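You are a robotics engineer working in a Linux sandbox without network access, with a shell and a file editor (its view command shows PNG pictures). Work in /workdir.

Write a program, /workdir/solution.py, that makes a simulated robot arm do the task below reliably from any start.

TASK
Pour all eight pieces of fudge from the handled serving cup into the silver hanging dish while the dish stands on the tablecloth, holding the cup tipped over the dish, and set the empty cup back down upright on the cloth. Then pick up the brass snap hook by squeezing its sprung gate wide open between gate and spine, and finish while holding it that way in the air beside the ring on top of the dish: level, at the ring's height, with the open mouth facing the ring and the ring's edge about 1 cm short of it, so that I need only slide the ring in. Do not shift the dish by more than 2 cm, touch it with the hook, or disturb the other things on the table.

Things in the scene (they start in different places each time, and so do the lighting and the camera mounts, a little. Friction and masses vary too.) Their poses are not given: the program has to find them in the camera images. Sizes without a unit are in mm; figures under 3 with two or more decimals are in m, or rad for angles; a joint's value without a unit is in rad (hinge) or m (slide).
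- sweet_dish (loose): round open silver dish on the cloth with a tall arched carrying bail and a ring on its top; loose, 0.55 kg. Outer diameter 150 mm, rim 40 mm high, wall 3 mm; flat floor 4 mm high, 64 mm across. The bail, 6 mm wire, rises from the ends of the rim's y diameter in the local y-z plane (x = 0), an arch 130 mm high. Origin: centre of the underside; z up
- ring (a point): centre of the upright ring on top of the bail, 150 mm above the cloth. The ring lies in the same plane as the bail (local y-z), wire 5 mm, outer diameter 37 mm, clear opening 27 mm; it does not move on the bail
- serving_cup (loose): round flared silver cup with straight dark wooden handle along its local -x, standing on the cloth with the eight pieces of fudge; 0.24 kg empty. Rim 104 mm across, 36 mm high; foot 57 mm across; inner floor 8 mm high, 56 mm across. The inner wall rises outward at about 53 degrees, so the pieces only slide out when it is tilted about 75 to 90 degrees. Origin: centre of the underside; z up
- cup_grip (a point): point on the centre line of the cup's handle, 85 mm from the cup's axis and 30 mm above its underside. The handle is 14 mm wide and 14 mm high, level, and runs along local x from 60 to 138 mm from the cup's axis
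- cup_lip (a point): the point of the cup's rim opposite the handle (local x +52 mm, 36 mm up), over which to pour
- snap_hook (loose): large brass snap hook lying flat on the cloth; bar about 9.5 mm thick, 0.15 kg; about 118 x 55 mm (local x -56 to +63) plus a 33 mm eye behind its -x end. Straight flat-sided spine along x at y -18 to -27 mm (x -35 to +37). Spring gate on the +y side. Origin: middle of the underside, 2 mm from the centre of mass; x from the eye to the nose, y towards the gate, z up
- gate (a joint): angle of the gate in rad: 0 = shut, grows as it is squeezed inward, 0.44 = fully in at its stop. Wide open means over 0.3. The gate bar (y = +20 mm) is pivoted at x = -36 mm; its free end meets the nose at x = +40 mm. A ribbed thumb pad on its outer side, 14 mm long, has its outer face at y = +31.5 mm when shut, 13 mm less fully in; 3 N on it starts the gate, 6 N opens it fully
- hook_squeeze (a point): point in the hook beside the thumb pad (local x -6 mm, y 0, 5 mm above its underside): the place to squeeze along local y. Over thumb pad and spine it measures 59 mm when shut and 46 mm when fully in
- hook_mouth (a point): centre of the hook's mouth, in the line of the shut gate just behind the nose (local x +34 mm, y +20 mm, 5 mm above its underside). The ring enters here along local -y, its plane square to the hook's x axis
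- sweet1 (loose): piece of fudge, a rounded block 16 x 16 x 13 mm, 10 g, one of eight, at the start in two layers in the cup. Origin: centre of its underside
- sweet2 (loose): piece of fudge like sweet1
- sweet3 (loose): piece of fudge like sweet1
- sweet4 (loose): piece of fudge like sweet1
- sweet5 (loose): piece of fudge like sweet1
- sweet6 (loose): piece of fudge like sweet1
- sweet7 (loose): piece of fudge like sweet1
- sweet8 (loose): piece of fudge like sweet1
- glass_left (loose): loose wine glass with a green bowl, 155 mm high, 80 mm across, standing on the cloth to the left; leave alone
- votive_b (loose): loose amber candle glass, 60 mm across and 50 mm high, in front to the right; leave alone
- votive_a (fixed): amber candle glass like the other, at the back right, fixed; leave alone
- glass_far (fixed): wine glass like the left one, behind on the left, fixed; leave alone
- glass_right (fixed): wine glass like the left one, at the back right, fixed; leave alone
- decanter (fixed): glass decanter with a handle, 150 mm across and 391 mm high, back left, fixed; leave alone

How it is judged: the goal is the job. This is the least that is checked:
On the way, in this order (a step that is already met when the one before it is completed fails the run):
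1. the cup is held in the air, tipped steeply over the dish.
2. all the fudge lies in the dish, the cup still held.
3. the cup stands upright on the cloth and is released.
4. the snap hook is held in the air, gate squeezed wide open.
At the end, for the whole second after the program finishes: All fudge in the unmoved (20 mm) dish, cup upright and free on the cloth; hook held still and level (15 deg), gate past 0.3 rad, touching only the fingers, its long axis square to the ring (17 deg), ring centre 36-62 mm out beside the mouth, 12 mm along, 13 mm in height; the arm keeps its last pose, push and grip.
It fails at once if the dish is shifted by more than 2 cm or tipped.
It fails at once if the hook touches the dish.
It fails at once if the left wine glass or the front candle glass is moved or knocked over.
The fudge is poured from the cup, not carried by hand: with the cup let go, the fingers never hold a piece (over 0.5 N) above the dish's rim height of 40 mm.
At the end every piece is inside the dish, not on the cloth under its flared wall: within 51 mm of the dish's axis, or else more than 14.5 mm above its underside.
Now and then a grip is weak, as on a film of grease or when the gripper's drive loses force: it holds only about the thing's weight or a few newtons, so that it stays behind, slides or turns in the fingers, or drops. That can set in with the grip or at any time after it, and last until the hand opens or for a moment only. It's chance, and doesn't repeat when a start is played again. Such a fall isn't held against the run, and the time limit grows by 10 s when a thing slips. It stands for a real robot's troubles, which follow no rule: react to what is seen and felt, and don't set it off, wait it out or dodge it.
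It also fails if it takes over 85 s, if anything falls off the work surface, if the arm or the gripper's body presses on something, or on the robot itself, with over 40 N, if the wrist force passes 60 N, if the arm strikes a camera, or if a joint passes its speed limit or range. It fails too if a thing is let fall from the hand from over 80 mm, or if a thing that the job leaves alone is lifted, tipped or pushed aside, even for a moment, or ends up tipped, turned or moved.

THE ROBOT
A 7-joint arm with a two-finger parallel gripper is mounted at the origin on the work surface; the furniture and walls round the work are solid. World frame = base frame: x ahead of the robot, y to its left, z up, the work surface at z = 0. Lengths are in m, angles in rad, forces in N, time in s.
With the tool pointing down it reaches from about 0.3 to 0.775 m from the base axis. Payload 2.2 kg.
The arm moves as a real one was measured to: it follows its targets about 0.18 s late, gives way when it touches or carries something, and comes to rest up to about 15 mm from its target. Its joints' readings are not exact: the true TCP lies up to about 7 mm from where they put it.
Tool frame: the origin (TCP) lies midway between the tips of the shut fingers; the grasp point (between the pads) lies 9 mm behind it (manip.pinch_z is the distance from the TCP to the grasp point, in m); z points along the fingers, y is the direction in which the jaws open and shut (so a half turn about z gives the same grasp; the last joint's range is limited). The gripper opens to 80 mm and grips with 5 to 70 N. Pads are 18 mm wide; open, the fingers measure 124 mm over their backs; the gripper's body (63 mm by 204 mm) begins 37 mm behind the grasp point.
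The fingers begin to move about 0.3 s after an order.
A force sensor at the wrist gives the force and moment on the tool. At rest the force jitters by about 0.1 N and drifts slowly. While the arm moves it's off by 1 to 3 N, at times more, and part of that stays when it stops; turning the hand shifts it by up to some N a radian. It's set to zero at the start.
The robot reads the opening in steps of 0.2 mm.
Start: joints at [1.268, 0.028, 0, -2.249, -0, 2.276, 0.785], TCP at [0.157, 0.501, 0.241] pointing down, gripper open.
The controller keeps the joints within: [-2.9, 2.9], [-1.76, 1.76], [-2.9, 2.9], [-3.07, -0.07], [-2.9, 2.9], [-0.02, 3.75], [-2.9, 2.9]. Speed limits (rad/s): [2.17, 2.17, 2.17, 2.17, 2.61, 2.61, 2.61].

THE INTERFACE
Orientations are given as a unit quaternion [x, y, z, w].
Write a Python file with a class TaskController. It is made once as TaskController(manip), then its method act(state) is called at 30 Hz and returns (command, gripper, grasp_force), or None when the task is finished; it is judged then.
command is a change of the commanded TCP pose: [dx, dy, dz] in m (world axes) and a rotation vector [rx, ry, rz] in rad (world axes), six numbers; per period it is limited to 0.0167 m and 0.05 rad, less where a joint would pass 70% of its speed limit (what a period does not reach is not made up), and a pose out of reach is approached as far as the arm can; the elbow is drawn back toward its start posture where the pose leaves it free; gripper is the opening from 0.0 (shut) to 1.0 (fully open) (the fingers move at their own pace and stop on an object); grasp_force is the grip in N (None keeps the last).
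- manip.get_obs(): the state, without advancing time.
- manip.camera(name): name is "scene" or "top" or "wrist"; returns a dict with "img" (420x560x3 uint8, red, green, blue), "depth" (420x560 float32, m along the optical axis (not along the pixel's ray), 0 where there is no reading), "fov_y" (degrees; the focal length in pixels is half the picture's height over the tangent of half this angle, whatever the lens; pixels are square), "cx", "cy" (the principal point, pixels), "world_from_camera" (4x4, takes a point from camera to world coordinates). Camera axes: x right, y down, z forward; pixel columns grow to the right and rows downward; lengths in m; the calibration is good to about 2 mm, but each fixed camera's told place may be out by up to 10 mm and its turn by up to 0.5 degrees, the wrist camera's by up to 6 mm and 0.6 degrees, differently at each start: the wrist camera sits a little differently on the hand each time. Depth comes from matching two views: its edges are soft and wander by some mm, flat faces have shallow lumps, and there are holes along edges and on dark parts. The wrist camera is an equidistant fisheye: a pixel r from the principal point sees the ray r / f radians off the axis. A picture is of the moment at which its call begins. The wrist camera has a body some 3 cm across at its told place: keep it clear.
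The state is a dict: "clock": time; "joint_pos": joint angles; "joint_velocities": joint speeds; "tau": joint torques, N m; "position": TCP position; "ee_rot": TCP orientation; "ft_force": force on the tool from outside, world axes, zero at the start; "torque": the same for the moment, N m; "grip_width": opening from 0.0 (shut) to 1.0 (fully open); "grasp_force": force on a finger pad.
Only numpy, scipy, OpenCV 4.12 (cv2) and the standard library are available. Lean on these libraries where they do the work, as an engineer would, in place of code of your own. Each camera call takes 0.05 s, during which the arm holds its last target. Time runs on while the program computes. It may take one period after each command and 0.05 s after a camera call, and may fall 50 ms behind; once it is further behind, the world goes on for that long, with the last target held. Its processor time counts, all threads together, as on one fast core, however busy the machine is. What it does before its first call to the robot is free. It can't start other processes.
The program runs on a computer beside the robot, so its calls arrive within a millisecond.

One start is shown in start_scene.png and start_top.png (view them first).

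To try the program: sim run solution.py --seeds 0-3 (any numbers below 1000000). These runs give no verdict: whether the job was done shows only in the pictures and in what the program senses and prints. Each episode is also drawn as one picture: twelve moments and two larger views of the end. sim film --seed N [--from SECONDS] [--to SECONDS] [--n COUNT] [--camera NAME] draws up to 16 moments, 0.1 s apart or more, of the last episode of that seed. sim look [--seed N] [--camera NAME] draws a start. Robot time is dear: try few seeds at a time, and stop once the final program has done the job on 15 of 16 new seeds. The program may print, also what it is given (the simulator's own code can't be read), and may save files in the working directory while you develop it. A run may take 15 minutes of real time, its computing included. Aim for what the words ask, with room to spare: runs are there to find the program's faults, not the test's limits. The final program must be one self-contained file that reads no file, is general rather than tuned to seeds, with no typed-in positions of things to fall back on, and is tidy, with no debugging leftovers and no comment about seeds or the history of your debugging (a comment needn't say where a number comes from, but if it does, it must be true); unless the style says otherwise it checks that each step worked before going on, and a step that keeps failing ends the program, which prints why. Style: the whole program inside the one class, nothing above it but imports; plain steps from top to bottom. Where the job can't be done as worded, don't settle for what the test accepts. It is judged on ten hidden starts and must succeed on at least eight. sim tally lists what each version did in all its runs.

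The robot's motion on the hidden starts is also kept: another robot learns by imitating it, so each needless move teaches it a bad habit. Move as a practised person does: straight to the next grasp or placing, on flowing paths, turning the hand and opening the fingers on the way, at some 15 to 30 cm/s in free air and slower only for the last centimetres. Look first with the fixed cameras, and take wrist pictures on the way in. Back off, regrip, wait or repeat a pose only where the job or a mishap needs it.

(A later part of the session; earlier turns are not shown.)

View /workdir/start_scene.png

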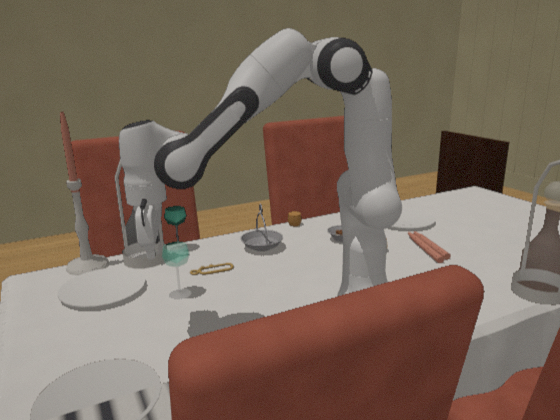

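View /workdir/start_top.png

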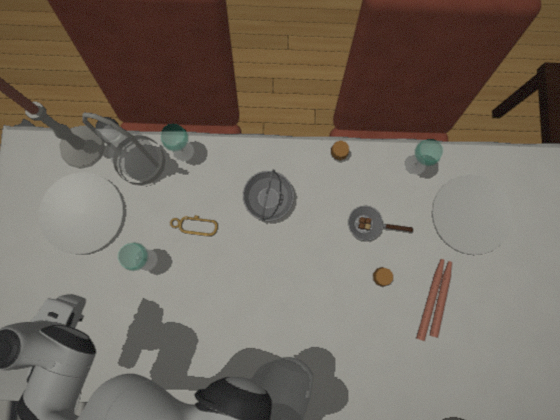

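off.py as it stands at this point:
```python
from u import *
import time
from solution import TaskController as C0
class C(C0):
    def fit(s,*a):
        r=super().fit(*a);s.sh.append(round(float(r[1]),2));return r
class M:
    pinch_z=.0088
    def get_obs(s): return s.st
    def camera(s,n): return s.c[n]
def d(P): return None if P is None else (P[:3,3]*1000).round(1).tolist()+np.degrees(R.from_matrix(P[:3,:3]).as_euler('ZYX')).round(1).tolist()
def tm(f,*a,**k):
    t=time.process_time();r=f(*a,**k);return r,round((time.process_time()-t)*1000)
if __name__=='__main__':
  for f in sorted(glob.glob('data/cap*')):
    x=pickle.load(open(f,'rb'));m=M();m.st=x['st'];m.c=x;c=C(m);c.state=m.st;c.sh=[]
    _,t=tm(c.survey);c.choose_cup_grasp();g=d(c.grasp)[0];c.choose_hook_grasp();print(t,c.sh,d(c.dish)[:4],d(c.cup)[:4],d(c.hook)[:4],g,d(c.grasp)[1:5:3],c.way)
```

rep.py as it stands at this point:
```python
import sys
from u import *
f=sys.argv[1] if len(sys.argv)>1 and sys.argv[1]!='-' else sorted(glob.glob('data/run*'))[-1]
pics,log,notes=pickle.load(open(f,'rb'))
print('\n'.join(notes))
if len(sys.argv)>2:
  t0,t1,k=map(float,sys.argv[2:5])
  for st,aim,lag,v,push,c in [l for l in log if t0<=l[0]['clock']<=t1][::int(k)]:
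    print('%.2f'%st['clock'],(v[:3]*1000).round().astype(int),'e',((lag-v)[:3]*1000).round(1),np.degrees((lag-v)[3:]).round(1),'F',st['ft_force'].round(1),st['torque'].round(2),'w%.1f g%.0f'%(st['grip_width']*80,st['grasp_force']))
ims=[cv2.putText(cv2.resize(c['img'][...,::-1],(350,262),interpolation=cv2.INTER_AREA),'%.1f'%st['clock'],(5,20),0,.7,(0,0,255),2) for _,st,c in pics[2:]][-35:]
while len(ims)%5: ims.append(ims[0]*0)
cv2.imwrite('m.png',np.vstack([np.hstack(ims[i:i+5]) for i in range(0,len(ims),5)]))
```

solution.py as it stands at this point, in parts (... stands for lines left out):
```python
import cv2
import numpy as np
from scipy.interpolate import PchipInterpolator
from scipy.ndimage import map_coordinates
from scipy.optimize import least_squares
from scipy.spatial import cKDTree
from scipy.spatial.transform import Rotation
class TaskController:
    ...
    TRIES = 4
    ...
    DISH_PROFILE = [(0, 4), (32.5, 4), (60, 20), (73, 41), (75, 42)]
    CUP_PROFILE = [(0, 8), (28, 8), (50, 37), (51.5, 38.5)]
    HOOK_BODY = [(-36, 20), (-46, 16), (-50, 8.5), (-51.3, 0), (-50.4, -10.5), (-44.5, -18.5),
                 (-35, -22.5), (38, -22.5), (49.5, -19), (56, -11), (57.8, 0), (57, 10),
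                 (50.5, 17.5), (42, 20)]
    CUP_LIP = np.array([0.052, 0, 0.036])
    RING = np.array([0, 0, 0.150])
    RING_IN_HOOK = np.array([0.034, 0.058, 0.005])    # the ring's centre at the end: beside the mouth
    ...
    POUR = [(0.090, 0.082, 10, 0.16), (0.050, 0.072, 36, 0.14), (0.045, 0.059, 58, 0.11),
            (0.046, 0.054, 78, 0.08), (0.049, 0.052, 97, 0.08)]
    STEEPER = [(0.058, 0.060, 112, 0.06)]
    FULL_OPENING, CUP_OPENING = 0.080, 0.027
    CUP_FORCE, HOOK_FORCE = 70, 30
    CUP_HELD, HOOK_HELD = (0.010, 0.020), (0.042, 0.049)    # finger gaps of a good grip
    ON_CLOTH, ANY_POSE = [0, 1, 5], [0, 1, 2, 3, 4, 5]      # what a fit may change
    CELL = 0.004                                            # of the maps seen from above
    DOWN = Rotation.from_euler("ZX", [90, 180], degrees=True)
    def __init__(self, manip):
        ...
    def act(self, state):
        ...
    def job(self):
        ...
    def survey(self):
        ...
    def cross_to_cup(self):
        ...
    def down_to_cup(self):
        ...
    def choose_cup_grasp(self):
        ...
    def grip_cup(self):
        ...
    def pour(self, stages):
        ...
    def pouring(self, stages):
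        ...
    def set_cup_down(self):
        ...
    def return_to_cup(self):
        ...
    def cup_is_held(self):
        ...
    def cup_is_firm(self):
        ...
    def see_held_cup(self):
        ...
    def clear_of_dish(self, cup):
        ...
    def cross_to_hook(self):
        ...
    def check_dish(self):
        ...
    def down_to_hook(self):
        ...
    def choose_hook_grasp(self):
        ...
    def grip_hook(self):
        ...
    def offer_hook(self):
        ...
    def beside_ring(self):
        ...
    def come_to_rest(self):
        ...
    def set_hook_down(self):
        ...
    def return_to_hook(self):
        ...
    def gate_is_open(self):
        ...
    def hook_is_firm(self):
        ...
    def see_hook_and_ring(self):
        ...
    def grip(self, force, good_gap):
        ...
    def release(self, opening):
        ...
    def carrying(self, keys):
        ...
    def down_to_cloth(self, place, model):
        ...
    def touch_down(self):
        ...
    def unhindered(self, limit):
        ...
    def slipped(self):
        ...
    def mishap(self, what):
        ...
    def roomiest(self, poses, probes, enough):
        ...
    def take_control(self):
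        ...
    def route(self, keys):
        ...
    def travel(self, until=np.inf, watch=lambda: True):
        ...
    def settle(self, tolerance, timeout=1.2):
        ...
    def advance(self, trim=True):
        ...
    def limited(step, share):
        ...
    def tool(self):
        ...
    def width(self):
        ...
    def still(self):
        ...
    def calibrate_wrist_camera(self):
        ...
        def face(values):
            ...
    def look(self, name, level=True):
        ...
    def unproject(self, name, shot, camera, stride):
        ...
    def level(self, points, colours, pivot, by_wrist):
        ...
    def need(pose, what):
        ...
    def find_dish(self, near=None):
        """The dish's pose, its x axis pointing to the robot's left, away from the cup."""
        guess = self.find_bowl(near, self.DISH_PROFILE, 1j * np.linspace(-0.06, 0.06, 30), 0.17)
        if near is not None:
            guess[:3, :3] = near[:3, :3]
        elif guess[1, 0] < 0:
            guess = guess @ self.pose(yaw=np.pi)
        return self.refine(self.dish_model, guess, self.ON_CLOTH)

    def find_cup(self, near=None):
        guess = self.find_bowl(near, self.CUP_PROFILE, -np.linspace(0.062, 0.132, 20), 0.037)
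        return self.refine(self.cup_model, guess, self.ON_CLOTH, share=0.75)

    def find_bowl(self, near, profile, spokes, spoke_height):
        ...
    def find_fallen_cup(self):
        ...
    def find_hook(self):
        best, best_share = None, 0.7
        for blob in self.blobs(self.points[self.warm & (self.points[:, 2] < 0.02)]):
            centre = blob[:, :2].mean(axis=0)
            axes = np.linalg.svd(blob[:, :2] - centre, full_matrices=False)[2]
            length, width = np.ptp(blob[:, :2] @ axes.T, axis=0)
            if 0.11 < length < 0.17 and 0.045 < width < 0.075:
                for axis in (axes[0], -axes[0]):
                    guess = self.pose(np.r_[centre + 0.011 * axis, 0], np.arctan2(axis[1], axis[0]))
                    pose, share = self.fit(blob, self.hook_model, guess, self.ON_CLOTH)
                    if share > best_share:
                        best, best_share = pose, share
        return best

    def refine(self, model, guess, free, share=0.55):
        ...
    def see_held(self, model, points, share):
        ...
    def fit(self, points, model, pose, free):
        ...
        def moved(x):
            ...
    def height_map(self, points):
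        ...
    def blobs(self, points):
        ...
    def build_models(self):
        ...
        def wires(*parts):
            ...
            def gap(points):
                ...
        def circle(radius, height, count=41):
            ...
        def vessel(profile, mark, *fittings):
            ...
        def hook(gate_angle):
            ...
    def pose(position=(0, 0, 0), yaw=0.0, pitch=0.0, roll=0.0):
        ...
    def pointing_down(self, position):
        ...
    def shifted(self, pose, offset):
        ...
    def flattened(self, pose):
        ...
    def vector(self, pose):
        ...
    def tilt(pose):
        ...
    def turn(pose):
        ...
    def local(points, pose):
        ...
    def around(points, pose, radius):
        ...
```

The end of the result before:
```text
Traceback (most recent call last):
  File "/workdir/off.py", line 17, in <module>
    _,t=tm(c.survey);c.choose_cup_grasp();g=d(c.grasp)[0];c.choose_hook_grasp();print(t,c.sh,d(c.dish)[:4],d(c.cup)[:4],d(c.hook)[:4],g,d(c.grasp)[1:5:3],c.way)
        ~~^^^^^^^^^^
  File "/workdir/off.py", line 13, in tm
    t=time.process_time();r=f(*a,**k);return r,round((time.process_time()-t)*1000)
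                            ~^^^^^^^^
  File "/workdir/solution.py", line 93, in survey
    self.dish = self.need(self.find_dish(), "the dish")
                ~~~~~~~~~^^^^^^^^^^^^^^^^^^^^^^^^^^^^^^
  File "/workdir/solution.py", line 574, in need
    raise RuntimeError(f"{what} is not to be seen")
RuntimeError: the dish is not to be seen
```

```bash
cd /workdir; python3 - <<'E'
s=open('solution.py').read()
s=s.replace("""            guess = guess @ self.pose(yaw=np.pi)
        return self.refine(self.dish_model, guess, self.ON_CLOTH)""","""            guess = guess @ self.pose(yaw=np.pi)
        return self.refine(self.dish_model, guess, self.ON_CLOTH, share=0.2)""")
open('solution.py','w').write(s)
E
OMP_NUM_THREADS=1 OPENBLAS_NUM_THREADS=1 python3 off.py
```

```text
152 [0.48, 0.97, 1.0, 0.62] [588.0, -29.4, 0.0, 72.4] [535.7, -218.5, 0.0, 84.0] [509.5, 303.3, 0.0, -119.3] -91.3 [2.0, 0.0] [-0.0147 -0.0262  0.    ]
161 [0.49, 0.94, 0.64, 0.96] [543.8, -41.2, 0.0, 95.5] [468.9, -264.7, 0.0, 59.2] [521.4, 230.7, 0.0, -90.2] -91.3 [2.0, 0.0] [-0.0001 -0.03    0.    ]
156 [0.49, 1.0, 0.62, 0.98] [567.8, 64.5, 0.0, 105.9] [479.6, -244.8, 0.0, 70.9] [497.1, 243.9, 0.0, -88.8] -91.3 [2.0, 0.0] [ 0.0006 -0.03    0.    ]
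156 [0.41, 1.0, 0.8, 0.51] [563.6, -23.9, 0.0, 73.4] [518.5, -231.9, 0.0, 55.3] [483.8, 283.5, 0.0, -111.6] -91.3 [2.0, 0.0] [-0.0111 -0.0279  0.    ]
152 [0.45, 1.0, 0.64, 1.0] [597.4, 2.2, 0.0, 72.6] [501.3, -258.1, 0.0, 60.6] [531.7, 273.8, 0.0, -91.8] -91.3 [2.0, 0.0] [-0.026  -0.0292  0.    ]
152 [0.42, 0.94, 0.56, 0.82] [594.9, 33.1, 0.0, 79.4] [460.9, -261.3, 0.0, 54.4] [457.0, 310.6, 0.0, -106.1] -91.3 [2.0, 0.0] [-0.0083 -0.0288  0.    ]
155 [0.38, 0.97, 0.69, 1.0] [576.5, -23.4, 0.0, 84.3] [549.7, -244.8, 0.0, 67.8] [518.0, 233.7, 0.0, -70.2] -91.3 [2.0, 0.0] [-0.0134 -0.0367  0.    ]
160 [0.44, 0.94, 0.8, 0.53] [585.9, 45.8, 0.0, 80.7] [490.4, -221.5, 0.0, 87.3] [531.4, 266.0, 0.0, -101.2] -91.3 [2.0, 0.0] [-0.0058 -0.0294  0.    ]
154 [0.45, 1.0, 0.67, 1.0] [535.7, -2.5, 0.0, 71.7] [459.6, -217.8, 0.0, 58.9] [530.6, 276.3, 0.0, -91.4] -91.3 [2.0, 0.0] [-0.0257 -0.0294  0.    ]
150 [0.38, 0.86, 0.84, 0.58] [559.5, 59.2, 0.0, 79.3] [489.3, -267.7, 0.0, 58.8] [541.9, 302.7, 0.0, -90.4] -91.3 [2.0, 0.0] [-0.0252 -0.0298  0.    ]
143 [0.48, 0.94, 0.64, 0.96] [608.9, 47.1, 0.0, 82.6] [475.2, -210.6, 0.0, 52.9] [551.4, 310.8, 0.0, -70.0] -91.3 [2.0, 0.0] [-0.0132 -0.0367  0.    ]
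151 [0.42, 0.89, 0.58, 0.89] [555.3, -15.6, 0.0, 92.2] [492.5, -293.7, 0.0, 97.0] [514.6, 253.6, 0.0, -104.6] -91.3 [2.0, 0.0] [-0.0076 -0.029   0.    ]
149 [0.48, 1.0, 0.91, 0.58] [601.8, 20.7, 0.0, 76.0] [524.6, -206.8, 0.0, 57.2] [552.7, 291.0, 0.0, -82.7] -91.3 [-3.0, 0.0] [-0.021  -0.0329  0.    ]
168 [0.45, 0.97, 1.0, 0.69] [587.4, 7.8, 0.0, 76.6] [515.7, -230.4, 0.0, 62.3] [525.6, 258.7, 0.0, -98.7] -91.3 [2.0, 0.0] [-0.0046 -0.0297  0.    ]
167 [0.44, 0.83, 0.62, 0.96] [544.3, -63.5, 0.0, 87.5] [453.3, -280.1, 0.0, 87.8] [453.9, 242.9, 0.0, -66.3] -91.3 [2.0, 0.0] [ 0.0121 -0.0275  0.    ]
165 [0.41, 0.97, 0.84, 0.49] [615.3, -50.2, 0.0, 89.9] [530.8, -285.9, 0.0, 59.2] [561.7, 256.3, 0.0, -63.2] -91.3 [-3.0, 0.0] [-0.0088 -0.038   0.    ]
```

```bash
cd /workdir; python3 - <<'E'
s=open('solution.py').read()
def rep(a,b):
    global s
    assert s.count(a)==1,a
    s=s.replace(a,b)
rep("self.ON_CLOTH, share=0.2)","self.ON_CLOTH, share=0.22 if near is None else 0.5)")
rep("self.ON_CLOTH, share=0.75)","self.ON_CLOTH, share=0.55 if near is None else 0.85)")
rep("""            centre = blob[:, :2].mean(axis=0)
            axes""","""            blob[:, 2] = 0.009    # from afar, depth is too rough for so thin a thing
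            centre = blob[:, :2].mean(axis=0)
            axes""")
open('solution.py','w').write(s)
E
OMP_NUM_THREADS=1 OPENBLAS_NUM_THREADS=1 python3 off.py | cut -c1-130;cat solution.py tail.py > dev.py; sim run dev.py --seeds 21; python3 rep.py - 0 99 5
```

View /workdir/m.png

```text
177 [0.48, 0.97, 1.0, 0.8] [588.0, -29.4, 0.0, 72.4] [535.7, -218.5, 0.0, 84.0] [510.5, 303.2, 0.0, -119.0] -91.3 [2.0, 0.0] [-0.0
151 [0.49, 0.94, 0.76, 1.0] [543.8, -41.2, 0.0, 95.5] [468.9, -264.7, 0.0, 59.2] [523.0, 229.9, 0.0, -89.3] -91.3 [2.0, 0.0] [ 0.0
160 [0.49, 1.0, 0.76, 1.0] [567.8, 64.5, 0.0, 105.9] [479.6, -244.8, 0.0, 70.9] [498.2, 243.8, 0.0, -87.7] -91.3 [2.0, 0.0] [ 0.00
159 [0.41, 1.0, 1.0, 0.73] [563.6, -23.9, 0.0, 73.4] [518.5, -231.9, 0.0, 55.3] [485.3, 284.1, 0.0, -109.9] -91.3 [2.0, 0.0] [-0.0
156 [0.45, 1.0, 0.78, 1.0] [597.4, 2.2, 0.0, 72.6] [501.3, -258.1, 0.0, 60.6] [531.0, 275.5, 0.0, -91.7] -91.3 [2.0, 0.0] [-0.0259
155 [0.42, 0.94, 0.89, 1.0] [594.9, 33.1, 0.0, 79.4] [460.9, -261.3, 0.0, 54.4] [455.7, 308.4, 0.0, -105.4] -91.3 [2.0, 0.0] [-0.0
151 [0.38, 0.97, 0.78, 1.0] [576.5, -23.4, 0.0, 84.3] [549.7, -244.8, 0.0, 67.8] [517.2, 235.6, 0.0, -69.7] -91.3 [2.0, 0.0] [-0.0
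152 [0.44, 0.94, 1.0, 0.78] [585.9, 45.8, 0.0, 80.7] [490.4, -221.5, 0.0, 87.3] [531.4, 267.2, 0.0, -102.4] -91.3 [2.0, 0.0] [-0.0
159 [0.45, 1.0, 0.84, 1.0] [535.7, -2.5, 0.0, 71.7] [459.6, -217.8, 0.0, 58.9] [531.2, 278.0, 0.0, -89.7] -91.3 [2.0, 0.0] [-0.024
147 [0.38, 0.86, 1.0, 0.76] [559.5, 59.2, 0.0, 79.3] [489.3, -267.7, 0.0, 58.8] [542.7, 305.2, 0.0, -88.0] -91.3 [2.0, 0.0] [-0.02
140 [0.48, 0.94, 0.78, 1.0] [608.9, 47.1, 0.0, 82.6] [475.2, -210.6, 0.0, 52.9] [550.6, 312.5, 0.0, -72.2] -91.3 [2.0, 0.0] [-0.01
151 [0.42, 0.89, 0.78, 1.0] [555.3, -15.6, 0.0, 92.2] [492.5, -293.7, 0.0, 97.0] [514.9, 254.8, 0.0, -103.3] -91.3 [2.0, 0.0] [-0.
161 [0.48, 1.0, 1.0, 0.73] [601.8, 20.7, 0.0, 76.0] [524.6, -206.8, 0.0, 57.2] [555.4, 292.4, 0.0, -80.2] -91.3 [-3.0, -11.5] [-0.
154 [0.45, 0.97, 1.0, 0.8] [587.4, 7.8, 0.0, 76.6] [515.7, -230.4, 0.0, 62.3] [524.6, 260.0, 0.0, -99.2] -91.3 [2.0, 0.0] [-0.0048
158 [0.44, 0.83, 0.76, 1.0] [544.3, -63.5, 0.0, 87.5] [453.3, -280.1, 0.0, 87.8] [453.5, 244.7, 0.0, -65.5] -91.3 [2.0, 0.0] [ 0.0
165 [0.41, 0.97, 1.0, 0.78] [615.3, -50.2, 0.0, 89.9] [530.8, -285.9, 0.0, 59.2] [561.2, 257.5, 0.0, -62.5] -91.3 [2.0, 0.0] [-0.0
seed 21: ran (21.13 s, 0.15 s of it while the program computed)
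  peaks (forces smoothed over 0.04 s; joint_speed as a share of its limit): {'wrist_N': 6.07, 'joint_speed': 0.6}
  printed:
    data/run_17992234733.pkl
seed 21 drawn, picture: /workdir/pics/film_21_21.png
1 run
0.00 fit 3 [602.3, 20.2, 0.0, 75.2, 0.0, 0.0] 0.45  w 80.0
0.00 fit 3 [523.9, -206.0, 0.0, 57.0, 0.0, 0.0] 0.94  w 80.0
0.00 fit 3 [555.3, 292.7, 0.0, -80.3, 0.0, 0.0] 1.0  w 80.0
0.00 fit 3 [550.6, 309.3, 0.0, 99.9, 0.0, 0.0] 0.8  w 80.0
0.00 route [0.   2.18 3.51 4.22 4.77]
2.72 fit 3 [598.6, 10.0, 0.0, 75.5, 0.0, 0.0] 0.97  w 80.0
4.07 fit 3 [516.1, -216.9, 0.0, 56.7, 0.0, 0.0] 0.94  w 26.9
5.58 route [0.   0.31 1.07 1.63 2.15 2.81 3.43]
6.05 fit 6 [519.3, -221.6, 9.7, 57.5, 1.1, 0.1] 0.74 [-91.2, 0.1, 22.7, -0.3, -25.6, 179.6] w 13.3
6.57 fit 6 [546.7, -159.0, 48.2, 70.7, 4.9, -0.4] 0.74 [-91.2, 0.1, 22.7, -0.2, -25.5, 179.3] w 13.3
7.08 fit 6 [576.3, -115.7, 66.0, 76.9, 20.3, 1.0] 0.74 [-91.2, 0.7, 22.8, -0.6, -25.5, 179.7] w 13.3
7.60 fit 6 [570.3, -91.9, 74.0, 75.4, 44.5, 0.2] 0.74 [-91.3, -0.0, 22.6, -0.1, -25.4, 179.4] w 13.3
8.08 fit 6 [573.7, -87.0, 92.5, 74.0, 62.7, -1.7] 0.74 [-91.3, -0.5, 22.7, 0.1, -25.2, -180.0] w 13.3
8.57 fit 6 [579.9, -81.8, 97.9, 78.0, 77.8, 2.9] 0.63 [-91.4, 0.1, 22.5, -0.2, -25.3, 179.6] w 13.3
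9.08 route [0.   0.26 0.54 0.84 1.26 2.02 2.42]
9.12 fit 6 [584.8, -65.3, 103.5, -103.8, 83.8, -179.3] 0.69 [-91.3, -0.2, 22.3, 0.1, -25.2, 179.3] w 13.3
9.60 fit 6 [599.5, -89.6, 96.0, 66.4, 80.6, -8.2] 0.74 [-91.4, 0.1, 22.6, -0.3, -25.2, 179.5] w 13.3
10.08 fit 6 [569.4, -90.1, 72.6, 76.6, 45.8, 1.5] 0.71 [-91.3, 0.2, 22.6, -0.4, -25.4, 179.8] w 13.3
10.37 fit 6 [567.4, -106.0, 70.4, 75.2, 30.8, 0.5] 0.74 [-91.3, -0.1, 22.6, -0.0, -25.5, 179.6] w 13.3
10.85 fit 6 [533.8, -177.9, 37.4, 67.2, 5.8, -0.3] 0.74 [-91.2, -0.3, 22.7, 0.1, -25.6, 179.5] w 13.3
12.37 fit 6 [519.6, -217.2, 0.7, 56.3, -0.3, -0.3] 0.74 [-90.6, -0.2, 24.1, -0.1, -26.0, 179.5] w 22.6
12.37 route [0.   0.38 1.59 2.69 3.13 3.67 4.05]
14.32 fit 3 [598.3, 9.7, 0.0, 75.6, 0.0, 0.0] 0.99  w 80.0
15.47 fit 3 [550.3, 282.9, 0.0, -79.8, 0.0, 0.0] 1.0  w 80.0
17.28 route [0.   0.32 0.66 1.44 2.15]
17.82 fit 6 [551.6, 275.4, 12.9, -77.5, -0.0, 0.5] 0.76 [-6.0, -4.0, 1.0, 177.1, 0.1, -179.8] w 45.8
18.37 fit 6 [537.0, 201.0, 99.1, -83.7, -0.2, 0.3] 0.76 [-6.1, -4.0, 0.9, 177.1, 0.0, -179.7] w 45.8
18.92 fit 6 [553.1, 103.7, 144.5, -104.3, -0.3, -0.4] 0.76 [-6.1, -4.1, 1.0, 177.0, 0.1, 180.0] w 45.8
19.03 fit 3 [599.8, 10.8, 0.0, 76.1, 0.0, 0.0] 0.44  w 45.8
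19.03 fit 6 [551.3, 95.4, 144.7, -105.2, 0.2, -0.4] 0.76 [-6.0, -4.1, 0.9, 177.0, 0.0, -179.8] w 45.8
19.72 fit 3 [599.5, 10.6, 0.0, 75.8, 0.0, 0.0] 0.65  w 45.8
19.72 fit 6 [550.6, 55.9, 145.3, -104.4, 0.2, -0.1] 0.76 [-6.1, -4.0, 0.9, 177.1, 0.1, -179.7] w 45.8
0.00 [157 501 240] e [0. 0. 0.] [0. 0. 0.] F [0. 0. 0.] [-0. -0. -0.] w80.0 g0
0.35 [157 501 240] e [ 1.8 -1.6 -0.1] [ 0.  -0.   0.2] F [-0.3  0.1 -0. ] [0.02 0.07 0.01] w80.0 g0
0.52 [167 498 240] e [ 2.  -5.6  0. ] [ 0.1 -0.   1.1] F [-0.2  0.6  0.1] [ 0.06  0.1  -0.01] w80.0 g0
0.68 [188 484 237] e [-2.  -6.   2.4] [ 0.5 -0.1  1. ] F [-1.2  1.1 -0.6] [ 0.07  0.02 -0.02] w80.0 g0
0.85 [216 461 237] e [-4.3 -3.4  1.7] [ 0.7 -0.3  0.8] F [ 0.4  1.3 -0.7] [ 0.03  0.02 -0.  ] w80.0 g0
1.02 [246 433 238] e [-4.4 -0.9 -0.4] [ 0.2 -0.3  0.5] F [ 0.2 -0.1  0.1] [ 0.03  0.02 -0.  ] w80.0 g0
1.18 [280 400 237] e [-3.5  1.6 -0.8] [-0.  -0.2  0.3] F [-0.   1.8  0.5] [-0.    0.02 -0.01] w80.0 g0
1.35 [316 364 235] e [-2.3  2.8 -0.5] [-0.1 -0.1  0.2] F [-0.   0.1  0.8] [-0.01  0.02 -0.  ] w80.0 g0
1.52 [352 326 233] e [-1.4  3.  -0.3] [-0.2 -0.1  0.1] F [0.4 1.7 0.1] [-0.01  0.01  0.  ] w80.0 g0
1.68 [387 286 233] e [ 0.4  3.4 -1.7] [-0.4 -0.1  0.1] F [ 0.7  1.2 -0.5] [-0.01 -0.02 -0.01] w80.0 g0
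1.85 [416 245 232] e [ 3.8  4.4 -3.2] [-0.7  0.1 -0.1] F [ 1.4  1.  -0.9] [-0.06  0.01 -0.02] w80.0 g0
2.02 [442 203 228] e [ 7.1  4.9 -1.2] [-0.5  0.2 -0.2] F [ 0.7  0.5 -0.4] [-0.08  0.03 -0.02] w80.0 g0
2.18 [465 164 224] e [ 5.6  3.3 -0.1] [ 0.2  0.3 -0.5] F [-0.1  0.4  0.5] [-0.05  0.01 -0.02] w80.0 g0
2.35 [483 127 221] e [2.1 1.5 0.8] [ 0.7  0.2 -0.5] F [1.1 1.4 0.6] [-0.05 -0.02 -0.01] w80.0 g0
2.52 [492  91 219] e [-1.  -1.6  0.6] [ 0.7 -0.2 -0.5] F [0.  2.2 0.6] [-0.    0.05 -0.01] w80.0 g0
2.68 [500  49 217] e [-5.6 -2.9 -1.9] [ 0.5 -0.3 -0.3] F [ 0.9  1.1 -0.1] [-0.03  0.02 -0.  ] w80.0 g0
2.90 [499 -11 211] e [-3.4 -5.3 -0.9] [-0.3 -0.3 -0.5] F [ 0.6 -0.7 -0.7] [-0.3  0.1 -0. ] w80.0 g0
3.07 [497 -47 206] e [ -0.9 -22.8  -2.5] [ 0.6 -0.6 -1.6] F [0.4 4.6 0.3] [0.   0.01 0.01] w80.0 g0
3.23 [ 490 -122  197] e [ 6.4 -4.3 -0.8] [-0.3  0.3  0.3] F [1.5 0.8 0.5] [-0.39  0.26 -0.  ] w67.7 g0
3.40 [ 485 -192  188] e [12.3 18.1 -0.2] [-0.8  1.1  2.2] F [-1.2 -1.7  0.4] [-0.73  0.45 -0.07] w51.2 g0
3.57 [ 490 -223  179] e [ 7.  10.7 -1.1] [-0.1  0.5  0.9] F [1.  0.8 0.8] [-0.56  0.41 -0.02] w34.7 g0
3.73 [ 498 -241  167] e [-0.5  1.9  0.6] [ 0.5 -0.2 -0.1] F [1.  0.7 1.3] [-0.55  0.38 -0.04] w27.2 g0
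3.90 [ 498 -257  149] e [-2.9 -1.3  0.7] [ 0.5 -0.5 -0.3] F [ 0.9 -0.1  1.1] [-0.55  0.35 -0.01] w26.9 g0
4.07 [ 487 -273  117] e [1.7 0.9 7.5] [-1.4  0.3 -0.4] F [ 0.8 -0.1  1.7] [-0.55  0.41 -0.01] w26.9 g0
4.28 [ 478 -283   91] e [-0.8 -2.3 -3.7] [-1.  -0.1 -0.3] F [1.6 0.5 1.6] [-0.52  0.39 -0.01] w26.9 g0
4.45 [ 470 -289   62] e [ 0.1 -1.5  1.4] [-0.2 -0.  -0.2] F [ 0.6 -0.2  1.2] [-0.6   0.46  0.01] w26.9 g0
4.62 [ 465 -292   40] e [ 1.7 -1.   5.7] [ 0.  -0.5 -0.2] F [0.1 0.7 0.4] [-0.58  0.48  0.01] w26.9 g0
4.78 [ 468 -292   32] e [-1.4 -0.6  1.6] [-0.  -0.1 -0.2] F [1.3 0.5 0.8] [-0.55  0.39 -0.01] w26.9 g0
4.95 [ 468 -293   27] e [-1.8 -0.3 -0.2] [-0.2  0.3 -0. ] F [0.9 0.9 0.9] [-0.56  0.45 -0.02] w26.9 g0
5.12 [ 468 -293   24] e [-2.3 -0.1 -0.5] [-0.4  0.6  0.4] F [1.  0.6 0.7] [-0.55  0.45  0.01] w26.9 g0
5.28 [ 469 -293   24] e [-2.7  0.3 -0.7] [-0.4  0.8  0.2] F [1.  0.6 0.9] [-0.55  0.44 -0.02] w26.9 g0
5.45 [ 468 -294   23] e [-2.1  0.9 -0.2] [-0.2  0.7 -0.7] F [0.6 0.7 1.2] [-0.53  0.45  0.01] w17.7 g0
5.62 [ 468 -294   23] e [-2.   1.1  0.2] [-0.2  0.6 -0.9] F [1.  0.7 2.5] [-0.31  0.33 -0.03] w13.3 g70
5.78 [ 468 -294   23] e [-2.   1.1  2.9] [-0.2  0.4 -0.8] F [1.6 1.1 1.3] [-0.3   0.29  0.  ] w13.3 g70
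5.95 [ 468 -296   27] e [-2.4  2.8  8.4] [ 0.2 -0.1 -0.6] F [ 0.2  0.4 -2.2] [-0.93  0.71  0.03] w13.3 g70
6.17 [ 475 -297   45] e [-2.8  8.3  5.8] [0.6 0.5 0.4] F [ 0.   0.8 -1. ] [-0.92  0.62 -0.02] w13.3 g70
6.33 [ 485 -281   58] e [2.1 4.9 2.9] [-0.2  0.4  0.2] F [-0.4 -0.8 -2. ] [-1.05  0.67  0.01] w13.3 g70
6.50 [ 507 -253   73] e [ 2.5 -3.9 -1.6] [-0.3 -0.1 -0.6] F [ 0.6  0.9 -1.1] [-0.89  0.45  0.01] w13.3 g70
6.72 [ 535 -224   87] e [-0.6 -6.4 -1. ] [-0.6  0.2 -0.4] F [ 2.5  2.5 -0.9] [-0.55  0.05 -0.04] w13.3 g70
6.88 [ 542 -213   95] e [3.  1.6 4.6] [-1.1 -0.5 -0.2] F [ 0.8  0.  -3.2] [-0.87  0.27  0.  ] w13.3 g70
7.05 [ 556 -195  115] e [-4.1  1.7  0.1] [-0.5 -1.  -0.6] F [ 1.7 -0.1 -3.2] [-0.48  0.06  0.  ] w13.3 g70
7.27 [ 564 -169  136] e [-6.9 -3.4 -1.5] [-0.9 -0.2 -0.5] F [ 1.5  1.1 -3.1] [ 0.19 -0.1   0.04] w13.3 g70
7.43 [ 560 -162  143] e [0.5 5.1 3.6] [-0.8 -0.  -0.2] F [ 0.5 -2.3 -3.4] [-0.01 -0.08  0.01] w13.3 g70
7.60 [ 558 -134  158] e [ 5.8 -9.   0.4] [ 1.5 -0.3 -0.3] F [-0.6  0.2 -2.3] [ 0.64 -0.08  0.  ] w13.3 g70
7.82 [ 560 -125  168] e [ 8.4 -1.8  0.6] [-1.7  0.4  0.2] F [-0.4 -0.7 -2.9] [ 0.83 -0.2   0.03] w13.3 g70
7.98 [ 563 -118  181] e [ 8.7  3.2 -5.3] [-0.6 -0.1  0.3] F [-0.4 -0.9 -1.3] [ 0.92 -0.21  0.01] w13.3 g70
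8.20 [572 -98 184] e [ 3.  -2.1 -1.3] [-0.6  0.3  0.1] F [ 0.6 -0.2 -2.1] [ 1.3  -0.33  0.02] w13.3 g70
8.37 [575 -95 187] e [2.8 4.  0.6] [-0.5 -0.1  0.2] F [-0.3 -3.2 -2.4] [ 1.31 -0.33  0.03] w13.3 g70
8.53 [581 -83 192] e [ 0.5  3.  -1. ] [-0.3 -0.3  0.2] F [-0.3 -1.7 -0.5] [ 1.46 -0.4   0.05] w13.3 g70
8.75 [585 -64 192] e [-0.   1.4  1.2] [-1.   0.1 -0.1] F [-0.7 -1.8 -2.8] [ 1.76 -0.47  0.06] w13.3 g70
8.92 [588 -53 196] e [ 0.7  3.3 -1. ] [-0.  -0.3 -0.1] F [-0.5 -2.7 -0.2] [ 1.64 -0.43  0.03] w13.3 g70
9.08 [592 -36 193] e [-1.3 -3.4  2.8] [ 0.8 -0.  -0.3] F [ 0.4 -2.  -2.4] [ 1.89 -0.47  0.04] w13.3 g70
9.30 [596 -36 193] e [-5.5 -5.   2.9] [ 2.9  0.2 -0.1] F [-1.6 -1.9 -1.3] [ 1.85 -0.38 -0.14] w13.3 g70
9.47 [603 -54 191] e [-17.   -3.8   2.6] [3.9 1.2 1. ] F [ 1.1  0.1 -1.2] [ 1.86 -0.49  0.12] w13.3 g70
9.68 [ 593 -100  190] e [-15.2   9.3  -4.9] [ 2.3 -0.1  1.9] F [ 2.1 -2.  -0.8] [ 1.47 -0.4   0.08] w13.3 g70
9.85 [ 578 -120  187] e [ -5.4  10.1 -10.2] [ 1.  -0.1  1.5] F [ 0.9 -1.7 -0.5] [ 0.9  -0.27  0.04] w13.3 g70
10.02 [ 564 -127  163] e [ 3.9 -3.5  1.8] [-0.8 -0.7  0.1] F [ 0.   1.1 -2.6] [ 0.94 -0.14 -0.01] w13.3 g70
10.23 [ 552 -163  142] e [8.3 3.9 2.5] [-0.3 -0.9  0.6] F [-0.6 -3.7 -2. ] [-0.05  0.04 -0.02] w13.3 g70
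10.45 [ 549 -172  131] e [  4.1 -16.4 -12. ] [ 2.8 -0.9  0.1] F [ 0.5  1.8 -1.2] [0.16 0.02 0.02] w13.3 g70
10.62 [ 538 -192  116] e [  3.4 -21.5 -16.8] [ 3.6 -1.3 -0.7] F [1.9 3.3 0.2] [-0.17  0.04  0.  ] w13.3 g70
10.78 [ 514 -236   84] e [ 4.5 -9.  -6.9] [ 1.5 -0.8 -0.3] F [1.7 0.6 0.5] [-0.6   0.2  -0.04] w13.3 g70
11.00 [ 476 -288   49] e [12.3 12.9  8.4] [ 0.2 -0.4  0.1] F [-3.7 -2.6 -3.5] [-1.29  0.88  0.  ] w13.3 g70
11.17 [ 479 -287   49] e [-4.9  0.1 -1.7] [-0.6  0.  -0.6] F [ 1.6  0.4 -0.7] [-0.74  0.45 -0.04] w13.3 g70
11.33 [ 476 -289   43] e [-8.  -3.1 -5.3] [-0.4  0.2 -0.5] F [ 1.   0.4 -0.7] [-0.82  0.57 -0.02] w13.3 g70
11.50 [ 471 -290   30] e [-4.5 -3.4 -1.3] [-0.1 -0.2 -0.3] F [-0.   0.8 -1.7] [-0.83  0.61 -0.01] w13.3 g70
11.67 [ 469 -290   23] e [-2.5 -3.3  1.6] [-0.1 -0.2 -0.1] F [1.2 0.7 0.4] [-0.41  0.29  0.01] w13.3 g70
11.83 [ 469 -292   23] e [-2.6 -1.5 -0.3] [-0.2  0.2  0.1] F [ 1.   0.3 -0.8] [-0.82  0.62 -0.01] w13.3 g70
12.00 [ 468 -294   24] e [-2.1  0.4 -1. ] [-0.3  0.4  0.3] F [ 0.8  0.1 -0.8] [-0.82  0.63 -0.  ] w13.3 g70
12.17 [ 468 -293   24] e [-2.2 -0.  -1.1] [-0.4  0.6  0.4] F [ 0.9  0.4 -1. ] [-0.8   0.63  0.  ] w13.3 g70
12.33 [ 469 -293   24] e [-3.  -0.5 -1.6] [-0.6  0.8  0.5] F [0.7 0.3 0.4] [-0.55  0.45 -0.  ] w19.6 g0
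12.55 [ 469 -293   25] e [-3.   0.   0.4] [-0.5  0.7  0.2] F [1.2 0.7 0.8] [-0.56  0.46  0.  ] w26.9 g0
12.72 [ 471 -296   31] e [-3.4  2.7  7.8] [ 0.1  0.8 -0.6] F [ 0.8  0.9 -0.4] [-0.61  0.52 -0.01] w26.9 g0
12.88 [ 474 -296   55] e [-4.9  4.5  4.1] [ 0.   1.  -0.8] F [ 1.4 -0.5  0.5] [-0.58  0.47 -0.01] w26.9 g0
13.05 [ 476 -291   83] e [-2.3  6.7 -1.5] [-0.5  0.8 -0.5] F [-0.1 -0.9  0.6] [-0.63  0.48 -0.03] w26.9 g0
13.22 [ 482 -269  109] e [-1.3  4.9 -1.4] [-0.6  0.2 -0.4] F [-0.2 -1.6  1.4] [-0.62  0.44 -0.02] w26.9 g0
13.38 [ 496 -230  137] e [-4.9 -2.7 -1.7] [-0.3 -0.1 -0.7] F [1.3 0.8 0.2] [-0.46  0.25 -0.01] w26.9 g0
13.55 [ 507 -186  165] e [-4.3 -7.5 -3. ] [-0.1  0.  -0.7] F [ 0.1 -0.4  0.7] [-0.33  0.19  0.  ] w26.9 g0
13.72 [ 513 -142  190] e [-0.5 -7.5 -3.6] [-0.   0.1 -0.4] F [-0.5 -1.   1.7] [-0.22  0.12 -0.  ] w39.3 g0
13.88 [519 -98 208] e [ 2.9 -6.5 -2.5] [ 0.   0.2 -0.1] F [0.8 0.4 0.5] [-0.09  0.04  0.01] w55.8 g0
14.05 [521 -57 216] e [ 5.5 -5.  -0.4] [-0.   0.2  0. ] F [0.6 1.1 0.1] [-0.02  0.03  0.  ] w72.3 g0
14.22 [522 -20 217] e [ 5.  -0.   0.6] [-0.3  0.2  0.3] F [0.1 0.2 0.6] [-0.08 -0.01 -0.  ] w79.8 g0
14.43 [521  34 214] e [ 3.4  4.1 -3. ] [ 0.4 -0.9  0.3] F [-0.1  1.7 -0.9] [ 0.22 -0.   -0.  ] w80.0 g0
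14.60 [518  64 208] e [ 2.8 17.1 -6.6] [ 0.4 -0.9  0.7] F [ 0.1 -1.8  0.5] [-0.32  0.01 -0.01] w80.0 g0
14.77 [513 124 191] e [ 3.2  3.6 -2.5] [ 0.4 -0.2  0. ] F [-0.1  0.9  0.5] [-0.01 -0.06 -0.01] w80.0 g0
14.93 [501 180 168] e [ 11.1 -11.5   4.6] [ 0.2 -0.1 -0.7] F [-2.   3.2 -0.1] [ 0.15  0.12 -0.  ] w80.0 g0
15.10 [502 205 154] e [ 7.3 -4.8  1.6] [ 0.  -0.1 -0.2] F [-0.5  1.3  0.6] [-0.01  0.03 -0.02] w80.0 g0
15.27 [507 222 137] e [ 2.8  1.  -2.7] [0.  0.1 0.2] F [-0.2  0.8 -0. ] [-0.01  0.04 -0.01] w80.0 g0
15.43 [514 235 109] e [ 1.6  2.9 -3.5] [-0.   0.   0.2] F [ 0.2 -0.2  0.4] [-0.04  0.05 -0.01] w80.0 g0
15.65 [525 249  67] e [1.4 5.1 1.8] [ 0.3 -0.8  0.3] F [-0.2  0.8 -0. ] [-0.09  0.09 -0.01] w80.0 g0
15.82 [535 264  49] e [-1.2  3.2 -0.1] [-0.  -0.2  0.2] F [0.5 0.6 0.6] [-0.06 -0.02 -0.  ] w80.0 g0
15.98 [541 281  32] e [-0.5 -2.1  2. ] [ 0.  -0.1 -0.1] F [-0.7  1.1 -0.8] [ 0.01  0.05 -0.  ] w80.0 g0
16.15 [546 289  19] e [-1.7 -2.8  2.4] [ 0.3  0.  -0.3] F [-0.2  1.4 -0.3] [ 0.01  0.   -0.02] w80.0 g0
16.32 [549 289  11] e [-2.9 -0.1  1.4] [ 0.5  0.2 -0.2] F [ 0.4  0.2 -0.4] [-0.03  0.02 -0.02] w80.0 g0
16.48 [548 288   4] e [-2.5  1.5  1.4] [ 0.5  0.3 -0.2] F [-0.2  0.1  0. ] [-0.05  0.04 -0.01] w80.0 g0
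16.65 [548 289   2] e [-1.6  0.6  0.9] [0.3 0.2 0.2] F [-0.5  0.4  0.4] [-0.05  0.05 -0.02] w80.0 g0
16.82 [547 290   2] e [-1.3 -0.6  0.2] [0.2 0.1 0.7] F [-0.4  0.8  0.6] [-0.05  0.04 -0.01] w80.0 g0
16.98 [547 291   2] e [-1.1 -1.   0.3] [0.2 0.1 0.9] F [ 0.6  0.6 -0.1] [-0.07 -0.13 -0.02] w67.7 g1
17.15 [547 291   2] e [-1.3 -1.   0.3] [0.1 0.1 0.7] F [-0.8  0.1  2.2] [-0.13  0.2  -0.01] w51.4 g6
17.32 [547 291   2] e [-1.4 -1.1  0.4] [-0.   0.1  0.6] F [-1.1 -0.1  3.5] [-0.15  0.22 -0.02] w45.8 g30
17.48 [548 291   2] e [-2.1 -2.2  1.8] [-0.   0.1  0.4] F [-0.5  1.1  1. ] [ 0.01  0.11 -0.01] w45.8 g30
17.65 [549 288   3] e [-5.8 -4.4  6.7] [-0.   0.1  0.2] F [ 0.4  0.9 -1.6] [-0.01  0.01 -0.01] w45.8 g30
17.82 [544 278  20] e [-6.7 -2.   3. ] [0.1 0.3 0.1] F [-0.3  0.8 -2. ] [-0.02 -0.02 -0.02] w45.8 g30
18.03 [536 268  43] e [-7.8 -8.8  5.8] [-0.   0.7 -0.1] F [ 0.5  1.7 -1.3] [0.11 0.04 0.01] w45.8 g30
18.20 [529 242  72] e [-2.7 -2.4 -0.8] [ 0.1  0.2 -0.3] F [-0.6  1.9 -2.2] [0.01 0.11 0.01] w45.8 g30
18.37 [534 196 107] e [ -2.7  15.9 -13.4] [ 0.2 -0.1  1. ] F [-0.4  0.2 -0.9] [-0.05  0.04 -0.01] w45.8 g30
18.58 [537 173 120] e [ 3.   0.4 -0.9] [ 0.1 -0.2 -2.7] F [-0.9  2.  -1.1] [0.08 0.07 0.01] w45.8 g30
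18.75 [544 142 132] e [2.8 1.8 1.4] [ 0.4 -0.5 -0.4] F [ 0.3  0.2 -1.5] [-0.04  0.04 -0.03] w45.8 g30
18.92 [550 106 146] e [-1.3 14.2 -5.4] [ 0.3 -0.1  1.5] F [ 0.9 -1.6 -0.3] [-0.19 -0.05 -0.01] w45.8 g30
19.18 [546  97 143] e [ 3.5 -6.4  1.6] [-0.1 -0.8  1.4] F [ 0.   1.4 -1.5] [ 0.11  0.11 -0.01] w45.8 g30
19.35 [548  77 144] e [ 1.3 -0.5  1.1] [ 0.  -0.6  1. ] F [ 0.4  0.1 -0.5] [-0.09  0.01 -0.  ] w45.8 g30
19.52 [549  63 146] e [ 0.3  5.2 -0.5] [-0.  -0.2  0.7] F [ 0.8 -0.6 -1.1] [-0.15  0.04  0.  ] w45.8 g30
19.68 [548  63 146] e [ 1.   2.5 -0.5] [-0.1 -0.2  0.4] F [ 0.4 -0.3 -1.1] [-0.01  0.05  0.02] w45.8 g30
```

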